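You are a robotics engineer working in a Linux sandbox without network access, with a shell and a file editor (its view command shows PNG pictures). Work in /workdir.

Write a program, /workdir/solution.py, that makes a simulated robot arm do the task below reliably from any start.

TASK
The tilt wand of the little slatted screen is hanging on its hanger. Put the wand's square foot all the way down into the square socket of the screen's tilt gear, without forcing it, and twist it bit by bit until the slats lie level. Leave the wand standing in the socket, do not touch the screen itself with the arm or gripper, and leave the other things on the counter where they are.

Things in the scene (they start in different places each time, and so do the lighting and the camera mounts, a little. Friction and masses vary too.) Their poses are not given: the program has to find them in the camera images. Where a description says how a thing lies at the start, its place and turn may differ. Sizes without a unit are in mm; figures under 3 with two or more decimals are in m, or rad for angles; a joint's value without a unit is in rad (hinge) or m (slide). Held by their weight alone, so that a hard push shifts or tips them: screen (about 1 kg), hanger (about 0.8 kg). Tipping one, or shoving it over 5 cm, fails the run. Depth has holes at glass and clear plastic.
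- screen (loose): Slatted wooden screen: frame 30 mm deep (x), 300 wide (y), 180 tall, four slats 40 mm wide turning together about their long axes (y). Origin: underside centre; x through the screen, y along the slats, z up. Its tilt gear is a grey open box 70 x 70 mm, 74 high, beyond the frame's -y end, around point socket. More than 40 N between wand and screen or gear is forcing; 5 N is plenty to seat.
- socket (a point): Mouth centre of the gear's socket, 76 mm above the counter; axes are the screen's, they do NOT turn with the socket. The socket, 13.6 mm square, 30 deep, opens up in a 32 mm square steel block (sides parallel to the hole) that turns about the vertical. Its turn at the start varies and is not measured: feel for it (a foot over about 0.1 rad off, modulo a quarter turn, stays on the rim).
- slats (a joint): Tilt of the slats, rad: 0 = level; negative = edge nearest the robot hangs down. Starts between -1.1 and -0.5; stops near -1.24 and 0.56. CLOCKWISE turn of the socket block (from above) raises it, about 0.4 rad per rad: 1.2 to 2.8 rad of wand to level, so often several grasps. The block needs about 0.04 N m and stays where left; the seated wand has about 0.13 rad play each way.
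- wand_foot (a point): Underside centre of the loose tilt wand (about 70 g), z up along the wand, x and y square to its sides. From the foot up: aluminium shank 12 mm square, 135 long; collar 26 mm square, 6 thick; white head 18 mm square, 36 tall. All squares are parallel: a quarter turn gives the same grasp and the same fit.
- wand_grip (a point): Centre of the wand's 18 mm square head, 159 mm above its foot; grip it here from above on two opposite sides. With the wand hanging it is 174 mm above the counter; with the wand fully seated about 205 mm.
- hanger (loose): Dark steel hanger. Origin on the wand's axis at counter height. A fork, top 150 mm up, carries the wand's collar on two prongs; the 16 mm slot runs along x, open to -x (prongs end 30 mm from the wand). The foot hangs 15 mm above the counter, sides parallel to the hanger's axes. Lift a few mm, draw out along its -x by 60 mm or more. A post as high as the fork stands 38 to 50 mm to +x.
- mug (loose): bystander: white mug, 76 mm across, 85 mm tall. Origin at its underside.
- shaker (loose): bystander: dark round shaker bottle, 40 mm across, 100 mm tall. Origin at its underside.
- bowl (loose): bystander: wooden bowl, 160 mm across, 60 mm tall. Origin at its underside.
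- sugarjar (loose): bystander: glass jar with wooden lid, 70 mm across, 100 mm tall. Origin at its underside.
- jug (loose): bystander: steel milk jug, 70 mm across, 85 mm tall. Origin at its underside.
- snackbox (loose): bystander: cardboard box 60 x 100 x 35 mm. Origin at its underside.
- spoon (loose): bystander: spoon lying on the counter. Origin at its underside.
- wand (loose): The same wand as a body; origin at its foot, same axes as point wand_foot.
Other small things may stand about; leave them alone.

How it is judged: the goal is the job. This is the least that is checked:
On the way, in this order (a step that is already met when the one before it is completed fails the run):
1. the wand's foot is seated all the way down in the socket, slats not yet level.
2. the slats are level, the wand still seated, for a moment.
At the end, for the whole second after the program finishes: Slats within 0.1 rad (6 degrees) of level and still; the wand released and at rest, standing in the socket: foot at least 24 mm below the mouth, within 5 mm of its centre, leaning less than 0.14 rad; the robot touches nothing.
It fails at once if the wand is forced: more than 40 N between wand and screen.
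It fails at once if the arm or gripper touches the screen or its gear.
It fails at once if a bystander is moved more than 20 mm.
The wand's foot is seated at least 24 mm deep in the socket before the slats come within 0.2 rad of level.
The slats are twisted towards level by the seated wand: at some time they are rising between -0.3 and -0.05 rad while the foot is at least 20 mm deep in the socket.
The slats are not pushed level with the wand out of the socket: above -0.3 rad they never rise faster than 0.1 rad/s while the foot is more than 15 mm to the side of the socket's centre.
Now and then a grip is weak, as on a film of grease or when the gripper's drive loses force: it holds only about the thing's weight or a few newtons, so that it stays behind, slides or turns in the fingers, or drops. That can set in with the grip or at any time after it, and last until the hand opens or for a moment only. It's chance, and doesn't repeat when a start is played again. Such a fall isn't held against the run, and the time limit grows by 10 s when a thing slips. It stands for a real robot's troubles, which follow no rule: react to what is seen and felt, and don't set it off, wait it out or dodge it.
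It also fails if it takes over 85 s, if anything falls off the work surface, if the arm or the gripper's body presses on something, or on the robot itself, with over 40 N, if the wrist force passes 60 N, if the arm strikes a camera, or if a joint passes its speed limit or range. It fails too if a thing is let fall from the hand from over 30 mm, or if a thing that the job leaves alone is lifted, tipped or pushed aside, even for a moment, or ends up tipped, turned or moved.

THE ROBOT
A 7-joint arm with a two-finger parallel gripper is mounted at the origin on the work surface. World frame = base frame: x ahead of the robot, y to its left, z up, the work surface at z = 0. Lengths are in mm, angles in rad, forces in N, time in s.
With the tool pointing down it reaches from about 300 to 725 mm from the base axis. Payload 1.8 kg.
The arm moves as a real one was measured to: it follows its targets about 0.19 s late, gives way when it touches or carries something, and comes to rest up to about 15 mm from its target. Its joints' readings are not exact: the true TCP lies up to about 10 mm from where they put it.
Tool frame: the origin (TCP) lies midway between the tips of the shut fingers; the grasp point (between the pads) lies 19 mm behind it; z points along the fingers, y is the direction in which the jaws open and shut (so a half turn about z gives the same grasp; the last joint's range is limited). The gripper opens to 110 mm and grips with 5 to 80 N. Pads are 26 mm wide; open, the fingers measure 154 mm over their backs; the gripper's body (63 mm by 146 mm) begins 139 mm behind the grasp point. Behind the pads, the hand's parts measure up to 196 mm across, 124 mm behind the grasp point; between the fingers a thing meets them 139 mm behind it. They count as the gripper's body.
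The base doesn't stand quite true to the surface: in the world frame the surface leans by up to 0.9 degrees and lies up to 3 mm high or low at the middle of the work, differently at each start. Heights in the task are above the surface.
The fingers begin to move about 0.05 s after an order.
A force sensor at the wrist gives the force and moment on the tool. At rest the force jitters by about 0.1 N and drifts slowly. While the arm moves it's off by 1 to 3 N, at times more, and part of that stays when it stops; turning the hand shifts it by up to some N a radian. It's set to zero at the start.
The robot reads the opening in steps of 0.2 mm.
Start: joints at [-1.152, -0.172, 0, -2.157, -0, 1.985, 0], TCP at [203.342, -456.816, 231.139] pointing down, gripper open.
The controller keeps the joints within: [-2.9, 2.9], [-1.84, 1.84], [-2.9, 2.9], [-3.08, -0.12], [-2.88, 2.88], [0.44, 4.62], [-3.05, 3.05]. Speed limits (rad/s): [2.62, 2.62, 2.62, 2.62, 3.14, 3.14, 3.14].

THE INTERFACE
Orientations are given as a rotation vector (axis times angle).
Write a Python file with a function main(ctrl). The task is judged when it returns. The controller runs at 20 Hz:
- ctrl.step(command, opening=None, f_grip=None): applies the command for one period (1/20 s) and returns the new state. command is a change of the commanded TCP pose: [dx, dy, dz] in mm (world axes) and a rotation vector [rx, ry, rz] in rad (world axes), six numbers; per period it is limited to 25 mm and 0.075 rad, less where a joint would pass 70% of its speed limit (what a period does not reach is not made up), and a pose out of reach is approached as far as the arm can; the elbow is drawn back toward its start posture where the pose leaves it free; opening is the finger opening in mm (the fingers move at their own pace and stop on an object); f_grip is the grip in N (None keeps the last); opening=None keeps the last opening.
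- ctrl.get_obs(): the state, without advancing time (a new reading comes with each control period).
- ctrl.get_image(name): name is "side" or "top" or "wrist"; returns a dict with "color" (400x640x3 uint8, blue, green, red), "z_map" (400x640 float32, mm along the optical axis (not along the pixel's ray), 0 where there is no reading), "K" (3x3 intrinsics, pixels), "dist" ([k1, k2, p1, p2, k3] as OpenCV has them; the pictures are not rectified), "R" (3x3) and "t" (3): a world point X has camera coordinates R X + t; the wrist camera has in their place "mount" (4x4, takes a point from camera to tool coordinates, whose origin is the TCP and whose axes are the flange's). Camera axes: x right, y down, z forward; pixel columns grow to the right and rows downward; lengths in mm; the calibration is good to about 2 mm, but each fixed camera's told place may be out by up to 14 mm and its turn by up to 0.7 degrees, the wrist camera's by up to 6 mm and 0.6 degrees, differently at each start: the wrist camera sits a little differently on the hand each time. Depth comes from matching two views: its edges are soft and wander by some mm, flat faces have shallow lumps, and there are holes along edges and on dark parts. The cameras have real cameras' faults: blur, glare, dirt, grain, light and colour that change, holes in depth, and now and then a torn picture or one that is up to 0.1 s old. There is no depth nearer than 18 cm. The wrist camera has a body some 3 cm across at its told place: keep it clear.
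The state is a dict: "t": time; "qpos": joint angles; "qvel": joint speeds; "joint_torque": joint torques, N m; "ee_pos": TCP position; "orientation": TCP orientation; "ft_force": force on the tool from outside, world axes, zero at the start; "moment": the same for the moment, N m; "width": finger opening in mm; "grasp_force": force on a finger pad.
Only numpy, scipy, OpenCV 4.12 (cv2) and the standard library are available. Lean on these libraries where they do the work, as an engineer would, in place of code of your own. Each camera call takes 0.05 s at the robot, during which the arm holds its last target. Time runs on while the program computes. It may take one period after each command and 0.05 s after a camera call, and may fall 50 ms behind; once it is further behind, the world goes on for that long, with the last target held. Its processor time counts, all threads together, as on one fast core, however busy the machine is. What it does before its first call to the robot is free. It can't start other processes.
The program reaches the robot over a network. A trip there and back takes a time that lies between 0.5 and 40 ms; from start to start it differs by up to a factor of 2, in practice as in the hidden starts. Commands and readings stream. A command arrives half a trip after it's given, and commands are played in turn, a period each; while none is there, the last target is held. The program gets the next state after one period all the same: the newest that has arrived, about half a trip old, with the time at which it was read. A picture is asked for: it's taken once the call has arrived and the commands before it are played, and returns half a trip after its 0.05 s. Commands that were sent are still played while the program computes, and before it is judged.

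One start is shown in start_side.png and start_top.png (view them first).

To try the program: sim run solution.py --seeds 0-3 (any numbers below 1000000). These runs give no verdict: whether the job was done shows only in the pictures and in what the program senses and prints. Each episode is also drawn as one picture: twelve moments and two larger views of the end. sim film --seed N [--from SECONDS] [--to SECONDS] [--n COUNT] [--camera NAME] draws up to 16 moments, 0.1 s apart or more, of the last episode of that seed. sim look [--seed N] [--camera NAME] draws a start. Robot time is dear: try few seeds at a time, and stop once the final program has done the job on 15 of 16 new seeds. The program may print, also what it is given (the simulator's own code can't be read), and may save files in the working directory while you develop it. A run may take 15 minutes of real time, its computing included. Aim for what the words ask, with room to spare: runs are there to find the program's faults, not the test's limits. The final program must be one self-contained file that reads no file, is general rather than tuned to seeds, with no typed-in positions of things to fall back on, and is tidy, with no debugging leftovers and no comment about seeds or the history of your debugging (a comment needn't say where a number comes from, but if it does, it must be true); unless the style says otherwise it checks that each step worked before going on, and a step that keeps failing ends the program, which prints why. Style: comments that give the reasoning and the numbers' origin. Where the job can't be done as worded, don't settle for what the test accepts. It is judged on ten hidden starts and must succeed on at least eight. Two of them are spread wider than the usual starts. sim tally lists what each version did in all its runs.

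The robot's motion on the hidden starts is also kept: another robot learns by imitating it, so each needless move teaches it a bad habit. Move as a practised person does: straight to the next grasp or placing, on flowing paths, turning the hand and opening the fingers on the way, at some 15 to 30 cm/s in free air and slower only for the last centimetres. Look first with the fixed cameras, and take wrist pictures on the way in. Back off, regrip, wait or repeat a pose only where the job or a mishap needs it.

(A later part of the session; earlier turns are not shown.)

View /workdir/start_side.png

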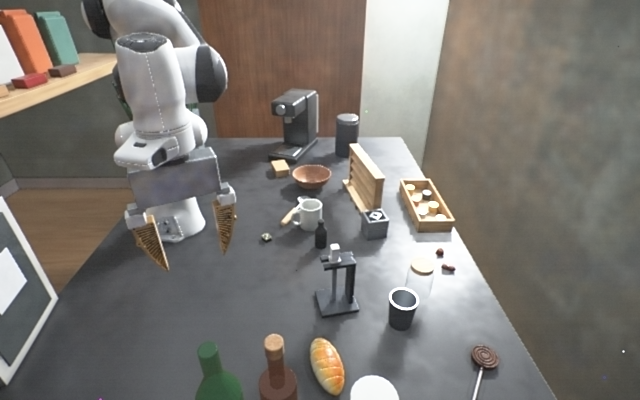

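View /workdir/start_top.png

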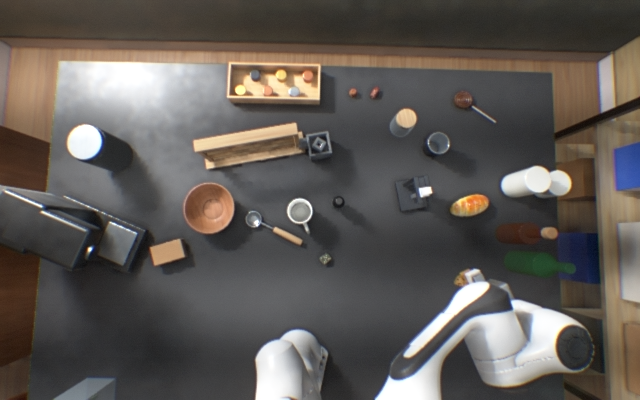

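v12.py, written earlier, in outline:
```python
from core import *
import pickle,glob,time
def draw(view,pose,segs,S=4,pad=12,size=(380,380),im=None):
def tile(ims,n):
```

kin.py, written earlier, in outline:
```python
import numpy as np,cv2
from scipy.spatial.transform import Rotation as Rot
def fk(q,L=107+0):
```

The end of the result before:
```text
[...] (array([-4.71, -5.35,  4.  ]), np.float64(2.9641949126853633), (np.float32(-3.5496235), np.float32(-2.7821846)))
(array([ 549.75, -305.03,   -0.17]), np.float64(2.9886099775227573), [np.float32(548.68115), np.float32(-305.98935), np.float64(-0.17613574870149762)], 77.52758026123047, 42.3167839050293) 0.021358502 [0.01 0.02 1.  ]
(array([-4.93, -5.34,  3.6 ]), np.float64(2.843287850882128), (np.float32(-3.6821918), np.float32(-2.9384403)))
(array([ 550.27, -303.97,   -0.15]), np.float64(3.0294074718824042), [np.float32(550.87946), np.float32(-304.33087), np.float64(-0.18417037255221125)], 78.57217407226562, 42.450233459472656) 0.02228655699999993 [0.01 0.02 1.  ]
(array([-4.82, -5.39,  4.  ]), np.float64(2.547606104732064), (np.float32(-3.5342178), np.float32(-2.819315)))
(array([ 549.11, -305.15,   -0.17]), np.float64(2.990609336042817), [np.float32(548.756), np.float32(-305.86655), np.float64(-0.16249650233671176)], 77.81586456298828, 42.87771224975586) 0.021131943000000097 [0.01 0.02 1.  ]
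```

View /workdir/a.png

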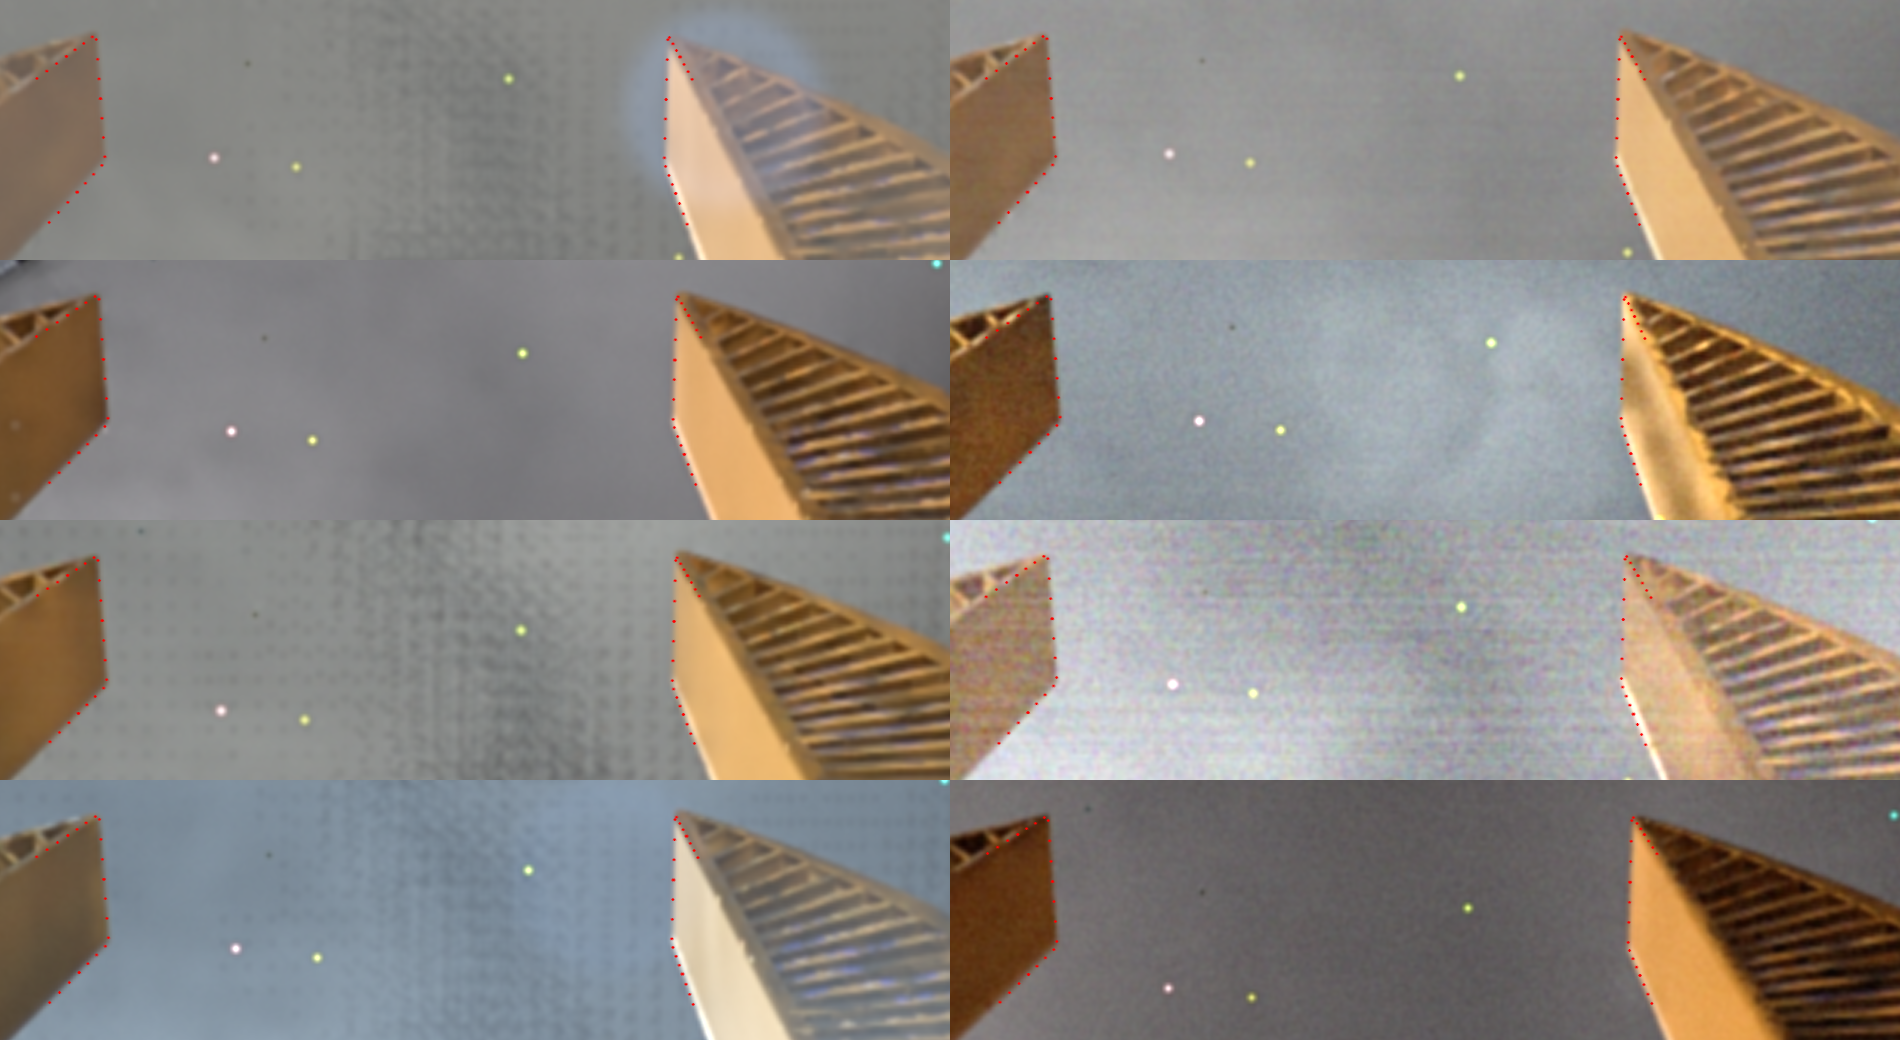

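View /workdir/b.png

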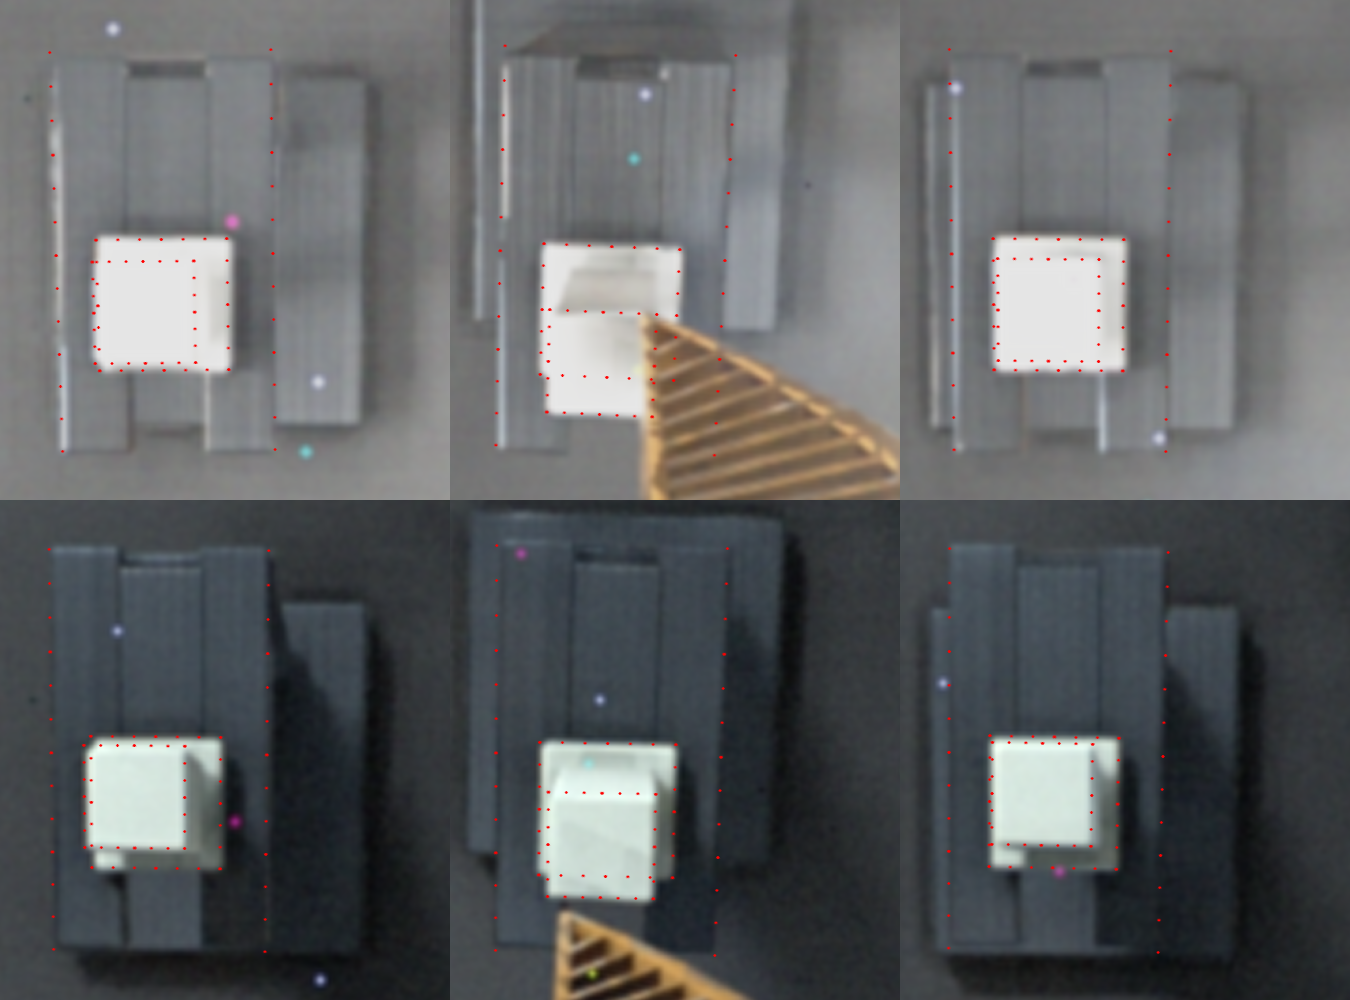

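```bash
cd /workdir; cat > arm.py <<'E'

DH = [(0, 333, 0), (0, 0, -1), (0, 316, 1), (82.5, 0, 1), (-82.5, 384, -1), (0, 0, 1), (88, 0, 1)]
FLANGE, TCP = 107.0, 348.3
STIFFNESS = np.diag([40.0, 30, 50, 25, 35, 25, 10]), np.diag([400.0] * 3 + [15] * 3)
DAMPING = np.diag([4.0, 6, 5, 5, 3, 2, 1]), np.diag([37.0] * 3 + [2] * 3)
INERTIA = np.diag([0.2, 0.4, 0.2, 0.1, 0.1, 0.1, 0.08]), np.diag([4.0] * 3 + [0.02] * 3)
FRICTION = 0.93 * np.array([0, 1.05, 0, 0.97, 1.25, 0.62, 0.40])
SAG = np.array([0, -0.9, 0, 0.57, 0, 0, 0])

def jacobians(q):
    T, axes, origins = np.eye(4), [], []
    for (a, d, twist), angle in zip(DH, q):
        ca, sa, c, s = 1 - abs(twist), twist, np.cos(angle), np.sin(angle)
        T = T @ [[c, -s, 0, a], [s * ca, c * ca, -sa, -sa * d], [s * sa, c * sa, ca, ca * d], [0, 0, 0, 1]]
        axes.append(T[:3, 2])
        origins.append(T[:3, 3])
    axes, origins = np.array(axes), np.array(origins)
    return [np.vstack([np.cross(axes, origins[-1] + reach * axes[-1] - origins).T / unit, axes.T])
            for reach, unit in ((TCP, 1), (FLANGE, 1000))]

def rotation(pose):
    return Rot.from_rotvec([pose[4], pose[5], 0]) * Rot.from_euler("xz", [np.pi, pose[3]])

def twist(a, b):
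    return np.r_[b[0] - a[0], (b[1] * a[1].inv()).as_rotvec()]

class Arm:
    def __init__(self, ctrl):
        self.ctrl, self.obs = ctrl, ctrl.get_obs()
        x = self.hand[:3, 0]
        self.goal = np.r_[self.obs["ee_pos"], np.arctan2(x[1], x[0]), 0, 0]
        self.ref = self.goal.copy()
        self.strokes = []
        self.sent = self.ref[:3], rotation(self.ref)
        self.trail = [self.sent] * 3
        self.speed, self.slip, self.trim = np.zeros(7), np.zeros(7), np.zeros(7)
        self.opening, self.force = None, None
        self.stiff = True
        self.error = np.zeros(6)

    @property
    def hand(self):
        return frame(Rot.from_rotvec(self.obs["orientation"]).as_matrix(), self.obs["ee_pos"])

    @property
    def left(self):
        return max([total - done for _, done, total in self.strokes], default=0.0)

    def aim(self, goal, seconds):
        goal = np.array(goal, float)
        self.strokes.append([goal - self.goal, 0.0, max(seconds, DT)])
        self.goal = goal

    def tick(self):
        self.strokes = [[d, done + DT, total] for d, done, total in self.strokes if done + DT < total - 1e-6]
        self.ref = self.goal.copy()
        for d, done, total in self.strokes:
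            s = done / total
            self.ref -= d * (1 - s ** 3 * (10 - 15 * s + 6 * s * s))
        wanted = self.ref[:3], rotation(self.ref)
        J, Jf = jacobians(self.obs["qpos"])
        K, D, M = (joint + Jf.T @ cartesian @ Jf for joint, cartesian in (STIFFNESS, DAMPING, INERTIA))
        inverse = np.linalg.pinv(J)
        speed = inverse @ twist(self.trail[-1], wanted) / DT
        self.error = twist((self.obs["ee_pos"], Rot.from_rotvec(self.obs["orientation"])), self.trail[0])
        error = inverse @ self.error * self.stiff
        self.slip = np.clip(self.slip + (0.4 * speed + error) / 5e-4, -1, 1)
        self.trim += 2.5 * DT * K @ error * min(1, 2e-3 / (np.abs(error).max() + 1e-9))
        torque = (D @ speed + M @ (speed - self.speed) / DT + FRICTION * self.slip + SAG + self.trim + 0.3 * K @ error)
        lead = J @ np.linalg.solve(K, torque)
        step = twist(self.sent, (wanted[0] + lead[:3], Rot.from_rotvec(lead[3:]) * wanted[1]))
        step /= max(1, np.linalg.norm(step[:3]) / 24, np.linalg.norm(step[3:]) / 0.074, np.abs(inverse @ step).max() / 0.085)
        self.obs = self.ctrl.step(step, opening=self.opening, f_grip=self.force)
        self.sent = self.sent[0] + step[:3], Rot.from_rotvec(step[3:]) * self.sent[1]
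        self.trail = self.trail[1:] + [wanted]
        self.speed = speed

    def run(self, left=0.0):
        while self.left > left + 1e-6:
            self.tick()

    def wait(self, seconds):
        for _ in range(round(seconds / DT)):
            self.tick()

    def picture(self, name="wrist"):
        image = self.ctrl.get_image(name)
        self.obs = self.ctrl.get_obs()
        self.trail = self.trail[1:] + self.trail[-1:]
        return image
E
cat > rec.py <<'E'

# ---- dev recorder (not part of the solution) ----
import pickle as _pk, time as _tm
class _Rec:
    def __init__(s,c): s.c=c; s.steps=[]; s.ims=[]; s.notes=[]
    def get_obs(s): return s.c.get_obs()
    def step(s,u,opening=None,f_grip=None):
        o=s.c.step(u,opening=opening,f_grip=f_grip); a=_ARM[0]
        s.steps.append(dict(o,u=np.array(u),opening=opening,ref=a.ref.copy(),err=a.error.copy(),slip=a.slip.copy())); return o
    def get_image(s,n):
        b=s.c.get_obs(); f=s.c.get_image(n); s.ims.append(dict(f,name=n,before=b,obs=s.c.get_obs())); return f
_ARM=[None]; _init=Arm.__init__
def _i(self,c): _ARM[0]=self; _init(self,c)
Arm.__init__=_i
_main=main
def main(ctrl):
    r=_Rec(ctrl)
    try: _main(r)
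    finally:
        tag='%05d'%(int(abs(r.ims[0]['t'][0]*1000))%100000) if 't' in r.ims[0] else 'x'
        print('tag',tag)
        _pk.dump(dict(steps=r.steps,ims=r.ims),open('/workdir/data/%s_%s.pkl'%(_PREFIX,tag),'wb'))
E
cat > c3.py <<'E'

def main(ctrl):
    np.set_printoptions(suppress=True,precision=3)
    arm=Arm(ctrl); top=arm.picture('top'); o,c=coarse(top)
    f=arm.picture(); mount=f['mount'].copy(); d,q,_=mount_error(View(f,mount),mount,arm.obs['width']); mount[:3,3]-=d; print('mount',d,q)
    def look():
        f=arm.picture(); return View(f,arm.hand@mount).level()
    g=np.array(o['hanger'][:3]); yaw=-0.9+wrap(g[2]+0.9)
    arm.opening=60;arm.force=40
    arm.aim(np.r_[np.r_[g[:2],245]-25*heading(yaw),yaw,0,0],1.8); arm.run(.2)
    for z,T,left in((205,.7,0),(162,.7,0)):
        v=look(); g,q,*_=locate_hanger(v,g); print('hanger',g,q,v.up); yaw=yaw+wrap(g[2]-yaw)
        arm.aim(np.r_[apply(v.counter,[*g[:2],z]),yaw,lean(v.up)[:2]],T); arm.run(left)
    arm.wait(.1); look()
    arm.opening=0; arm.wait(1.0); look()
    arm.aim(arm.goal+[0,0,8,0,0,0],.4); arm.run(.2)
    arm.aim(arm.goal+np.r_[-75*heading(g[2]),0,0,0],.9); arm.aim(arm.goal+[0,0,100,0,0,0],1.3); arm.run(.6); look()
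    gx,gy=o['gear']; sy=o['screen'][2]
    via=apply(planar(gx,gy,sy),[-140,-30,arm.goal[2]])
    arm.aim(np.r_[via,sy-.9,arm.goal[4:]],1.5); arm.run(.8); look(); arm.run(.4); look(); arm.run(.2); look(); arm.run(); look(); arm.wait(.3); look()
    arm.aim(arm.goal+[-50,20,0,0,0,0],.7); arm.run(); arm.wait(.2); look()
    arm.aim(np.r_[gx,gy,250,0,arm.goal[4:]],1.6); arm.run(.8); look(); arm.run(.4); look(); arm.run(); look(); arm.wait(.5); look()
    arm.aim(np.r_[gx,gy,240,1.2,arm.goal[4:]],1.6); arm.run(); arm.wait(.3); look(); arm.wait(1);look()
    arm.aim(np.r_[apply(planar(gx,gy,sy),[-150,60,280]),sy-.5,arm.goal[4:]+[0,-.25]],2.4); arm.run(); arm.wait(.3); look()
_PREFIX='c3'
E
(sed '/^if __name__/,$d' lib0.py; cat core.py arm.py c3.py rec.py) > run.py; sim run run.py --seeds 0-3
```

```text
seed 0: ran (18.31 s)
  peaks (forces smoothed over 0.04 s; joint_speed as a share of its limit): {'wrist_N': 2.57, 'joint_speed': 0.44}
  printed:
    mount [-4.348  1.33  -3.   ] 3.882580779003607
    hanger [ 534.995 -351.431   -0.06 ] 2.6494768707538725 [-0.01  0.01  1.  ]
    hanger [ 528.253 -353.325   -0.34 ] 1.8482918173497456 [-0.011  0.01   1.   ]
    tag 37867
seed 1: ran (18.37 s, 0.07 s of it while the program computed)
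  peaks (forces smoothed over 0.04 s; joint_speed as a share of its limit): {'wrist_N': 2.66, 'joint_speed': 0.49}
  printed:
    mount [-3.185 -3.942 -2.   ] 3.2989392475878643
    hanger [ 558.276 -305.402   -0.141] 2.150160884184972 [0.012 0.017 1.   ]
    hanger [ 554.705 -308.088   -0.158] 2.7441010764037244 [0.012 0.017 1.   ]
    tag 09479
seed 2: ran (18.49 s, 0.12 s of it while the program computed)
  peaks (forces smoothed over 0.04 s; joint_speed as a share of its limit): {'wrist_N': 2.59, 'joint_speed': 0.47}
  printed:
    mount [-4.743  1.235  0.4  ] 3.5024468668147906
    hanger [ 415.798 -415.856    2.074] 2.9052257934872423 [0.002 0.011 1.   ]
    hanger [ 412.797 -416.272   -1.044] 3.5950332600843127 [0.002 0.011 1.   ]
    tag 50347
seed 3: ran (18.65 s, 0.07 s of it while the program computed)
  peaks (forces smoothed over 0.04 s; joint_speed as a share of its limit): {'wrist_N': 2.25, 'joint_speed': 0.44}
  printed:
    mount [-0.556 -0.123 -3.7  ] 3.997113590990924
    hanger [ 406.265 -351.242   -0.733] 2.3175501209974794 [-0.015  0.008  1.   ]
    hanger [ 405.699 -351.766   -0.912] 1.926295883703769 [-0.016  0.008  1.   ]
    tag 34884
seed 0 drawn, picture: /workdir/pics/film_14_0.png
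seed 1 drawn, picture: /workdir/pics/film_14_1.png
seed 2 drawn, picture: /workdir/pics/film_14_2.png
seed 3 drawn, picture: /workdir/pics/film_14_3.png
4 run
```

```bash
cd /workdir; cat > v13.py <<'E'
from v12 import *
from kin import plot
import sys
d=pickle.load(open(sys.argv[1],'rb'));S=d['steps'];t=[s['t'] for s in S];g=lambda k:np.array([s[k] for s in S])
plot([('err',t,g('err')[:,:3].clip(-6,6)),('rot',t,g('err')[:,3:].clip(-.03,.03)),('F',t,g('ft_force')),('M',t,g('moment')),('w,gf',t,np.c_[g('width'),g('grasp_force')].clip(0,60)),('u',t,g('u')[:,:3])],'b.png',H=200)
cv2.imwrite('a.png',tile([cv2.resize(f['color'][40:340,80:560],None,fx=1,fy=1) for f in d['ims'][2:]],4))
print([round(f['obs']['t'],2) for f in d['ims']])
E
python3 v13.py data/c3_37867.pkl
```

View /workdir/a.png

View /workdir/b.png

```text
[0.07, 0.15, 1.83, 2.61, 3.49, 4.58, 5.55, 6.33, 6.82, 7.09, 7.38, 7.76, 8.73, 9.62, 10.1, 10.57, 11.16, 13.14, 14.22, 17.0]
```

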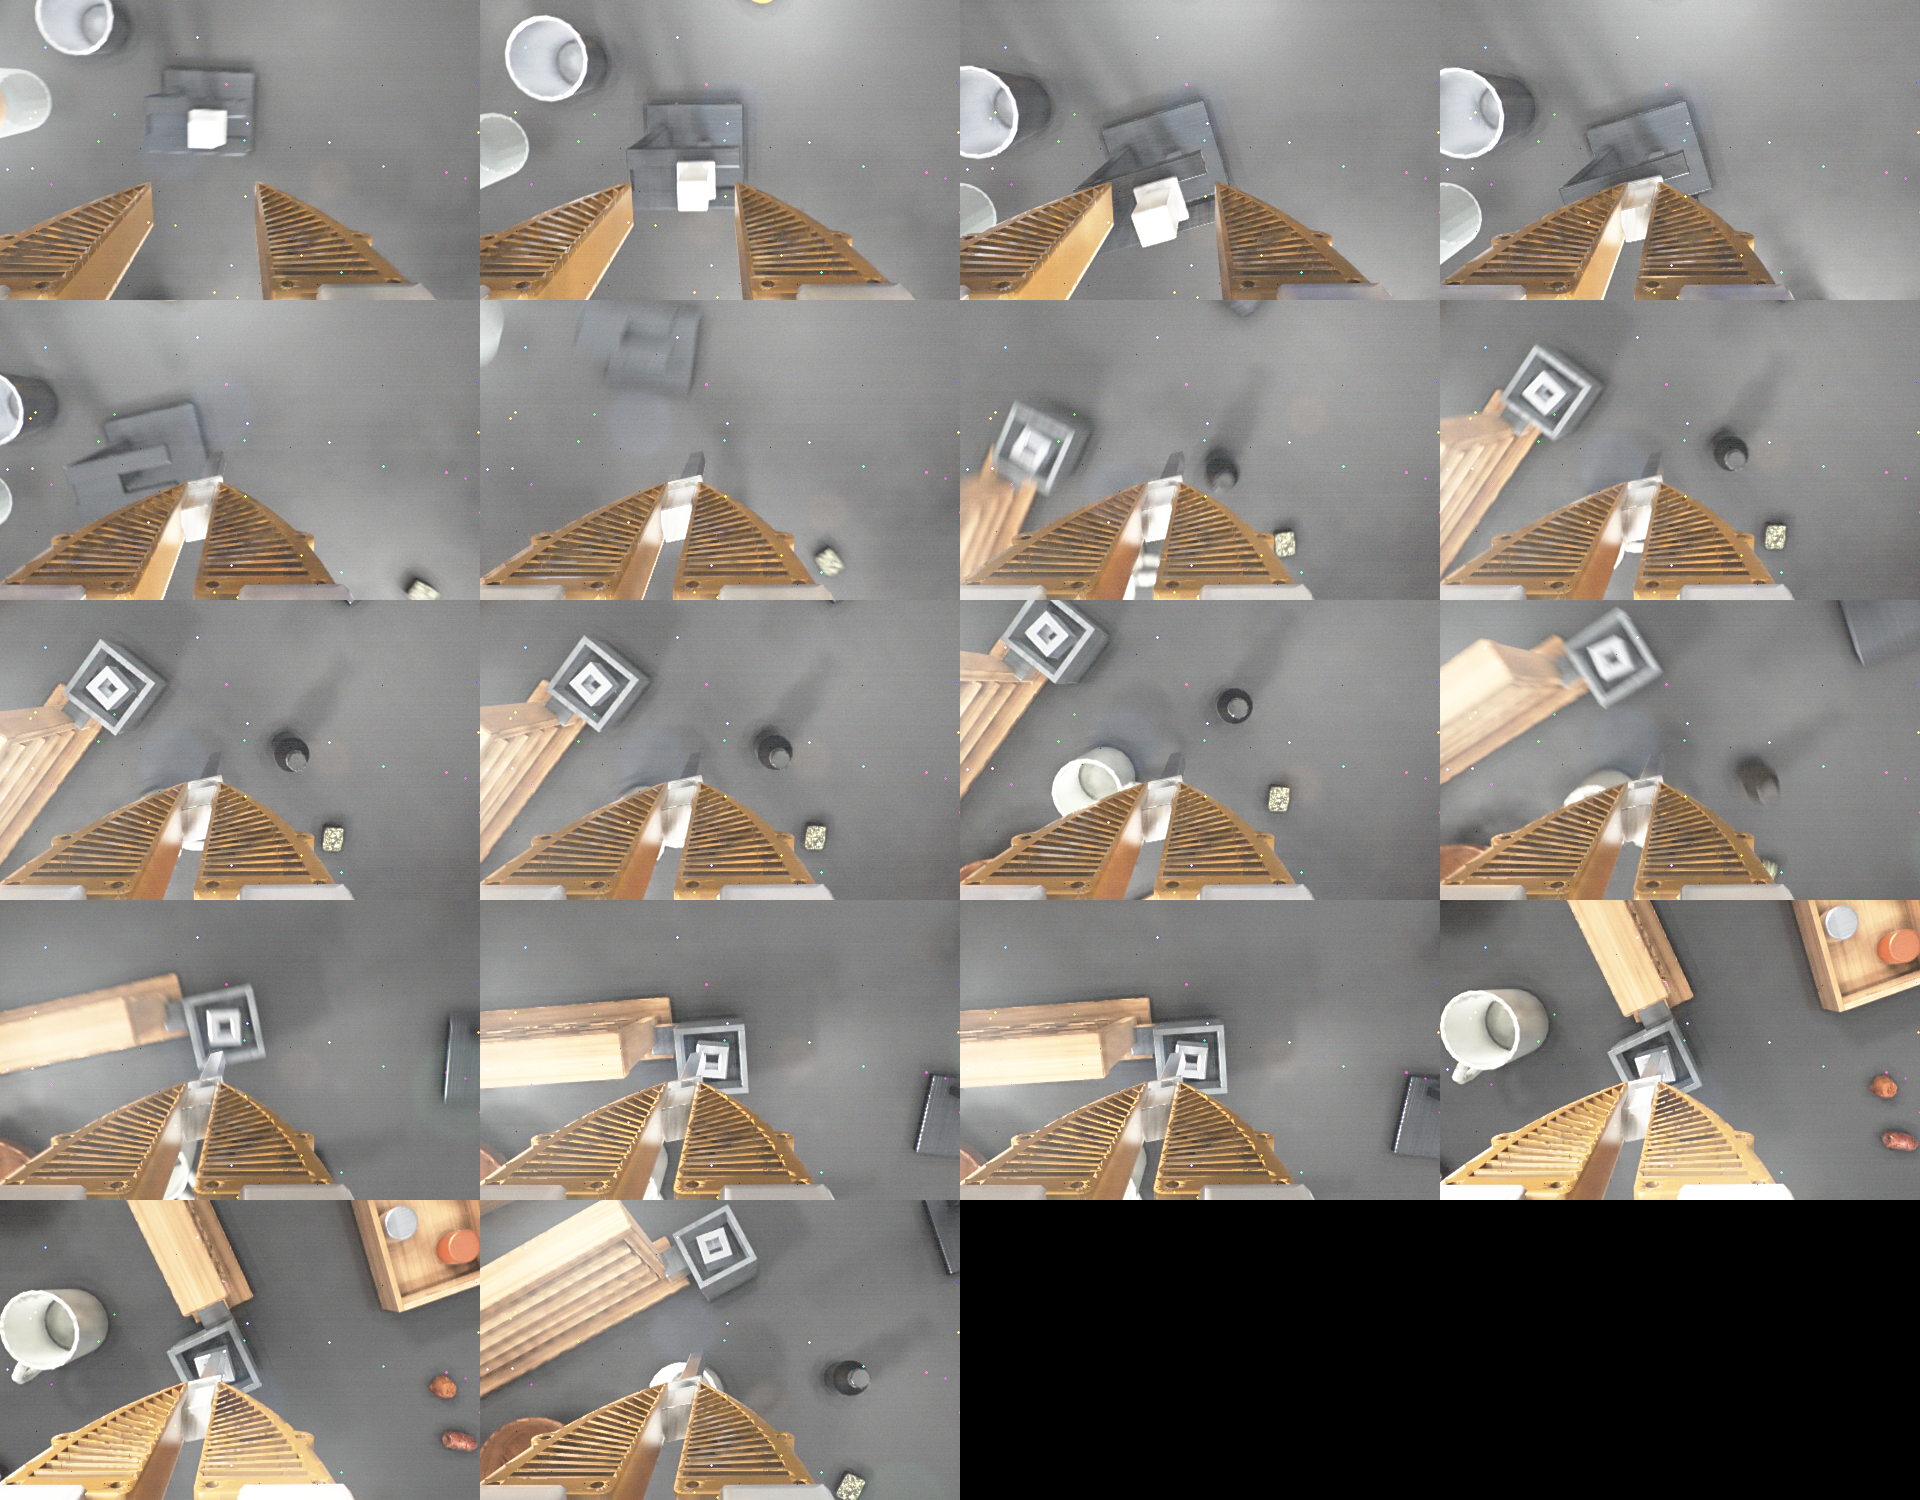

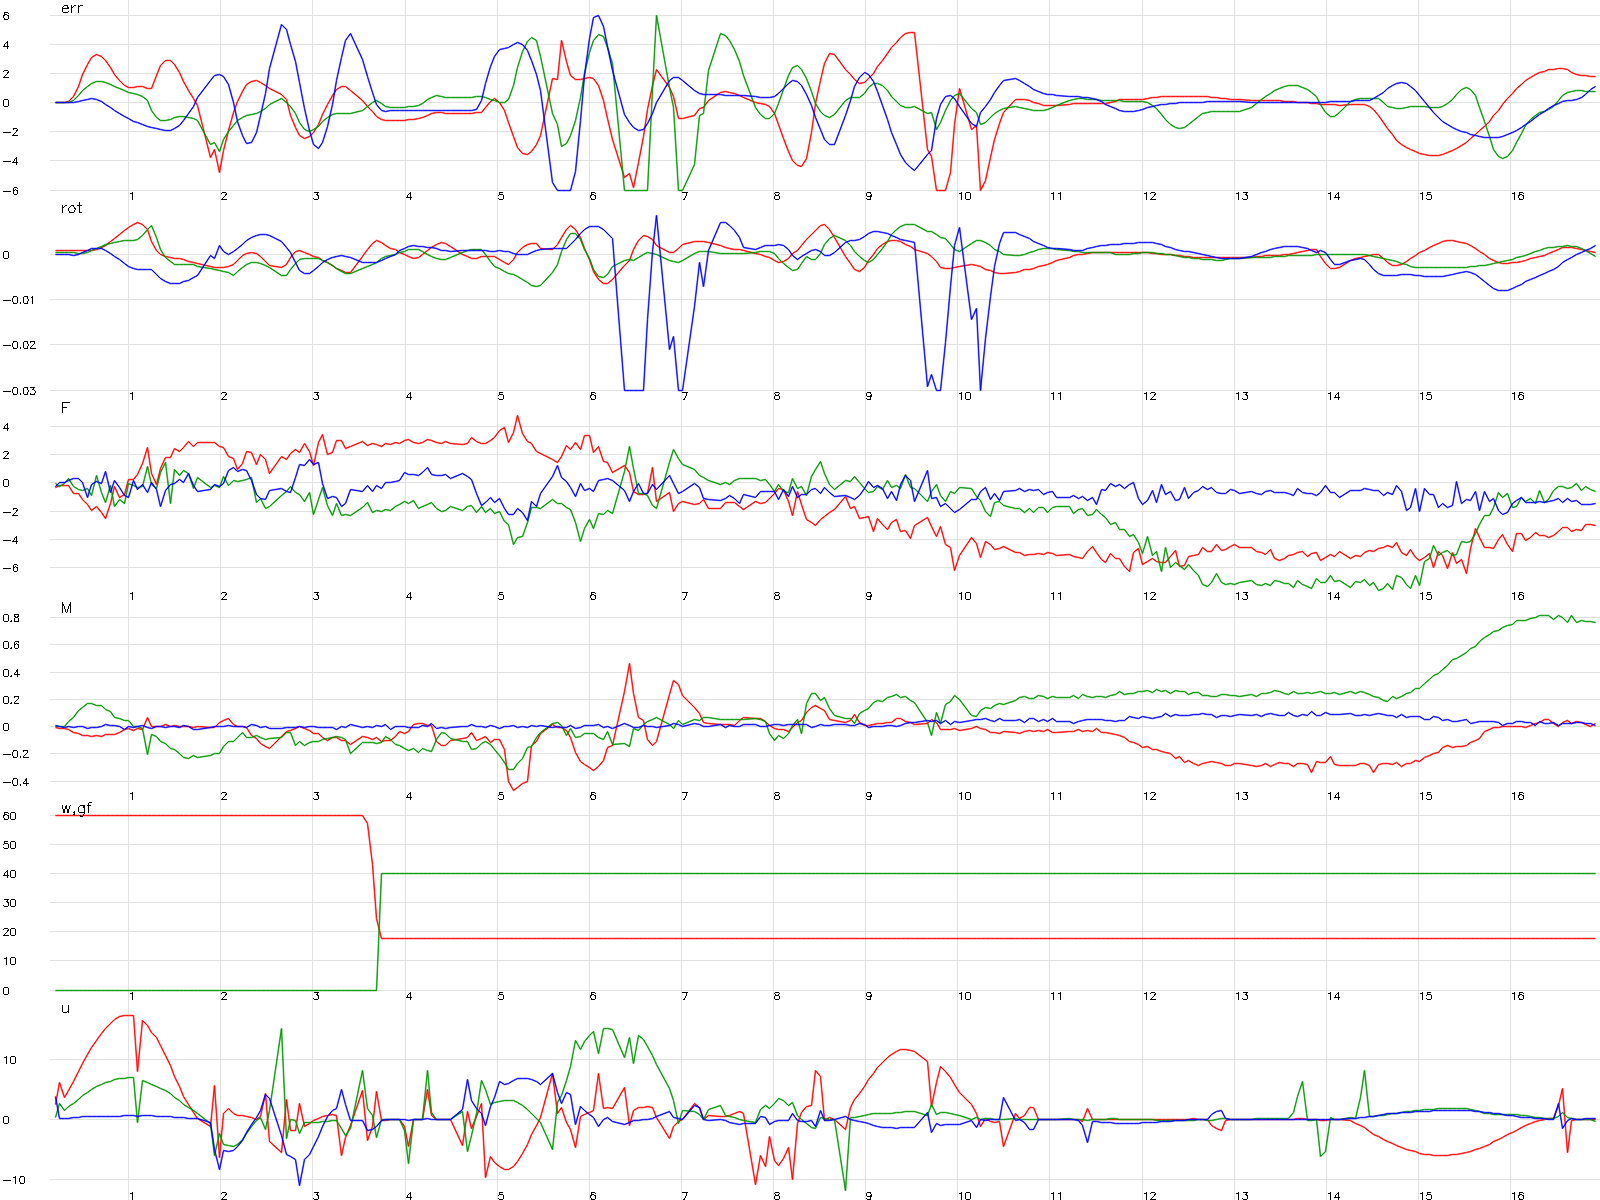

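```bash
cd /workdir; cat > v14.py <<'E'
from v12 import *
rows=[]
for fn in sorted(glob.glob('data/c3_*')):
    d=pickle.load(open(fn,'rb'));a=[];b=[]
    for i in(5,7,11,13,16,17):
        f=d['ims'][i];sl=np.s_[175:245,255:335]
        c=cv2.resize(f['color'][sl],None,fx=4,fy=4,interpolation=cv2.INTER_CUBIC).astype(float);lo,hi=np.percentile(c,[1,90]);a.append(np.clip((c-lo)/(hi-lo)*230,0,255).astype(np.uint8))
        z=f['z_map'][sl];v=cv2.applyColorMap(np.clip((z-200)*.85,0,255).astype(np.uint8),cv2.COLORMAP_TURBO);v[z==0]=0;b.append(cv2.resize(v,None,fx=4,fy=4,interpolation=0))
    rows+=[np.hstack(a),np.hstack(b)]
cv2.imwrite('a.png',np.vstack(rows))
E
python3 v14.py
```

View /workdir/a.png

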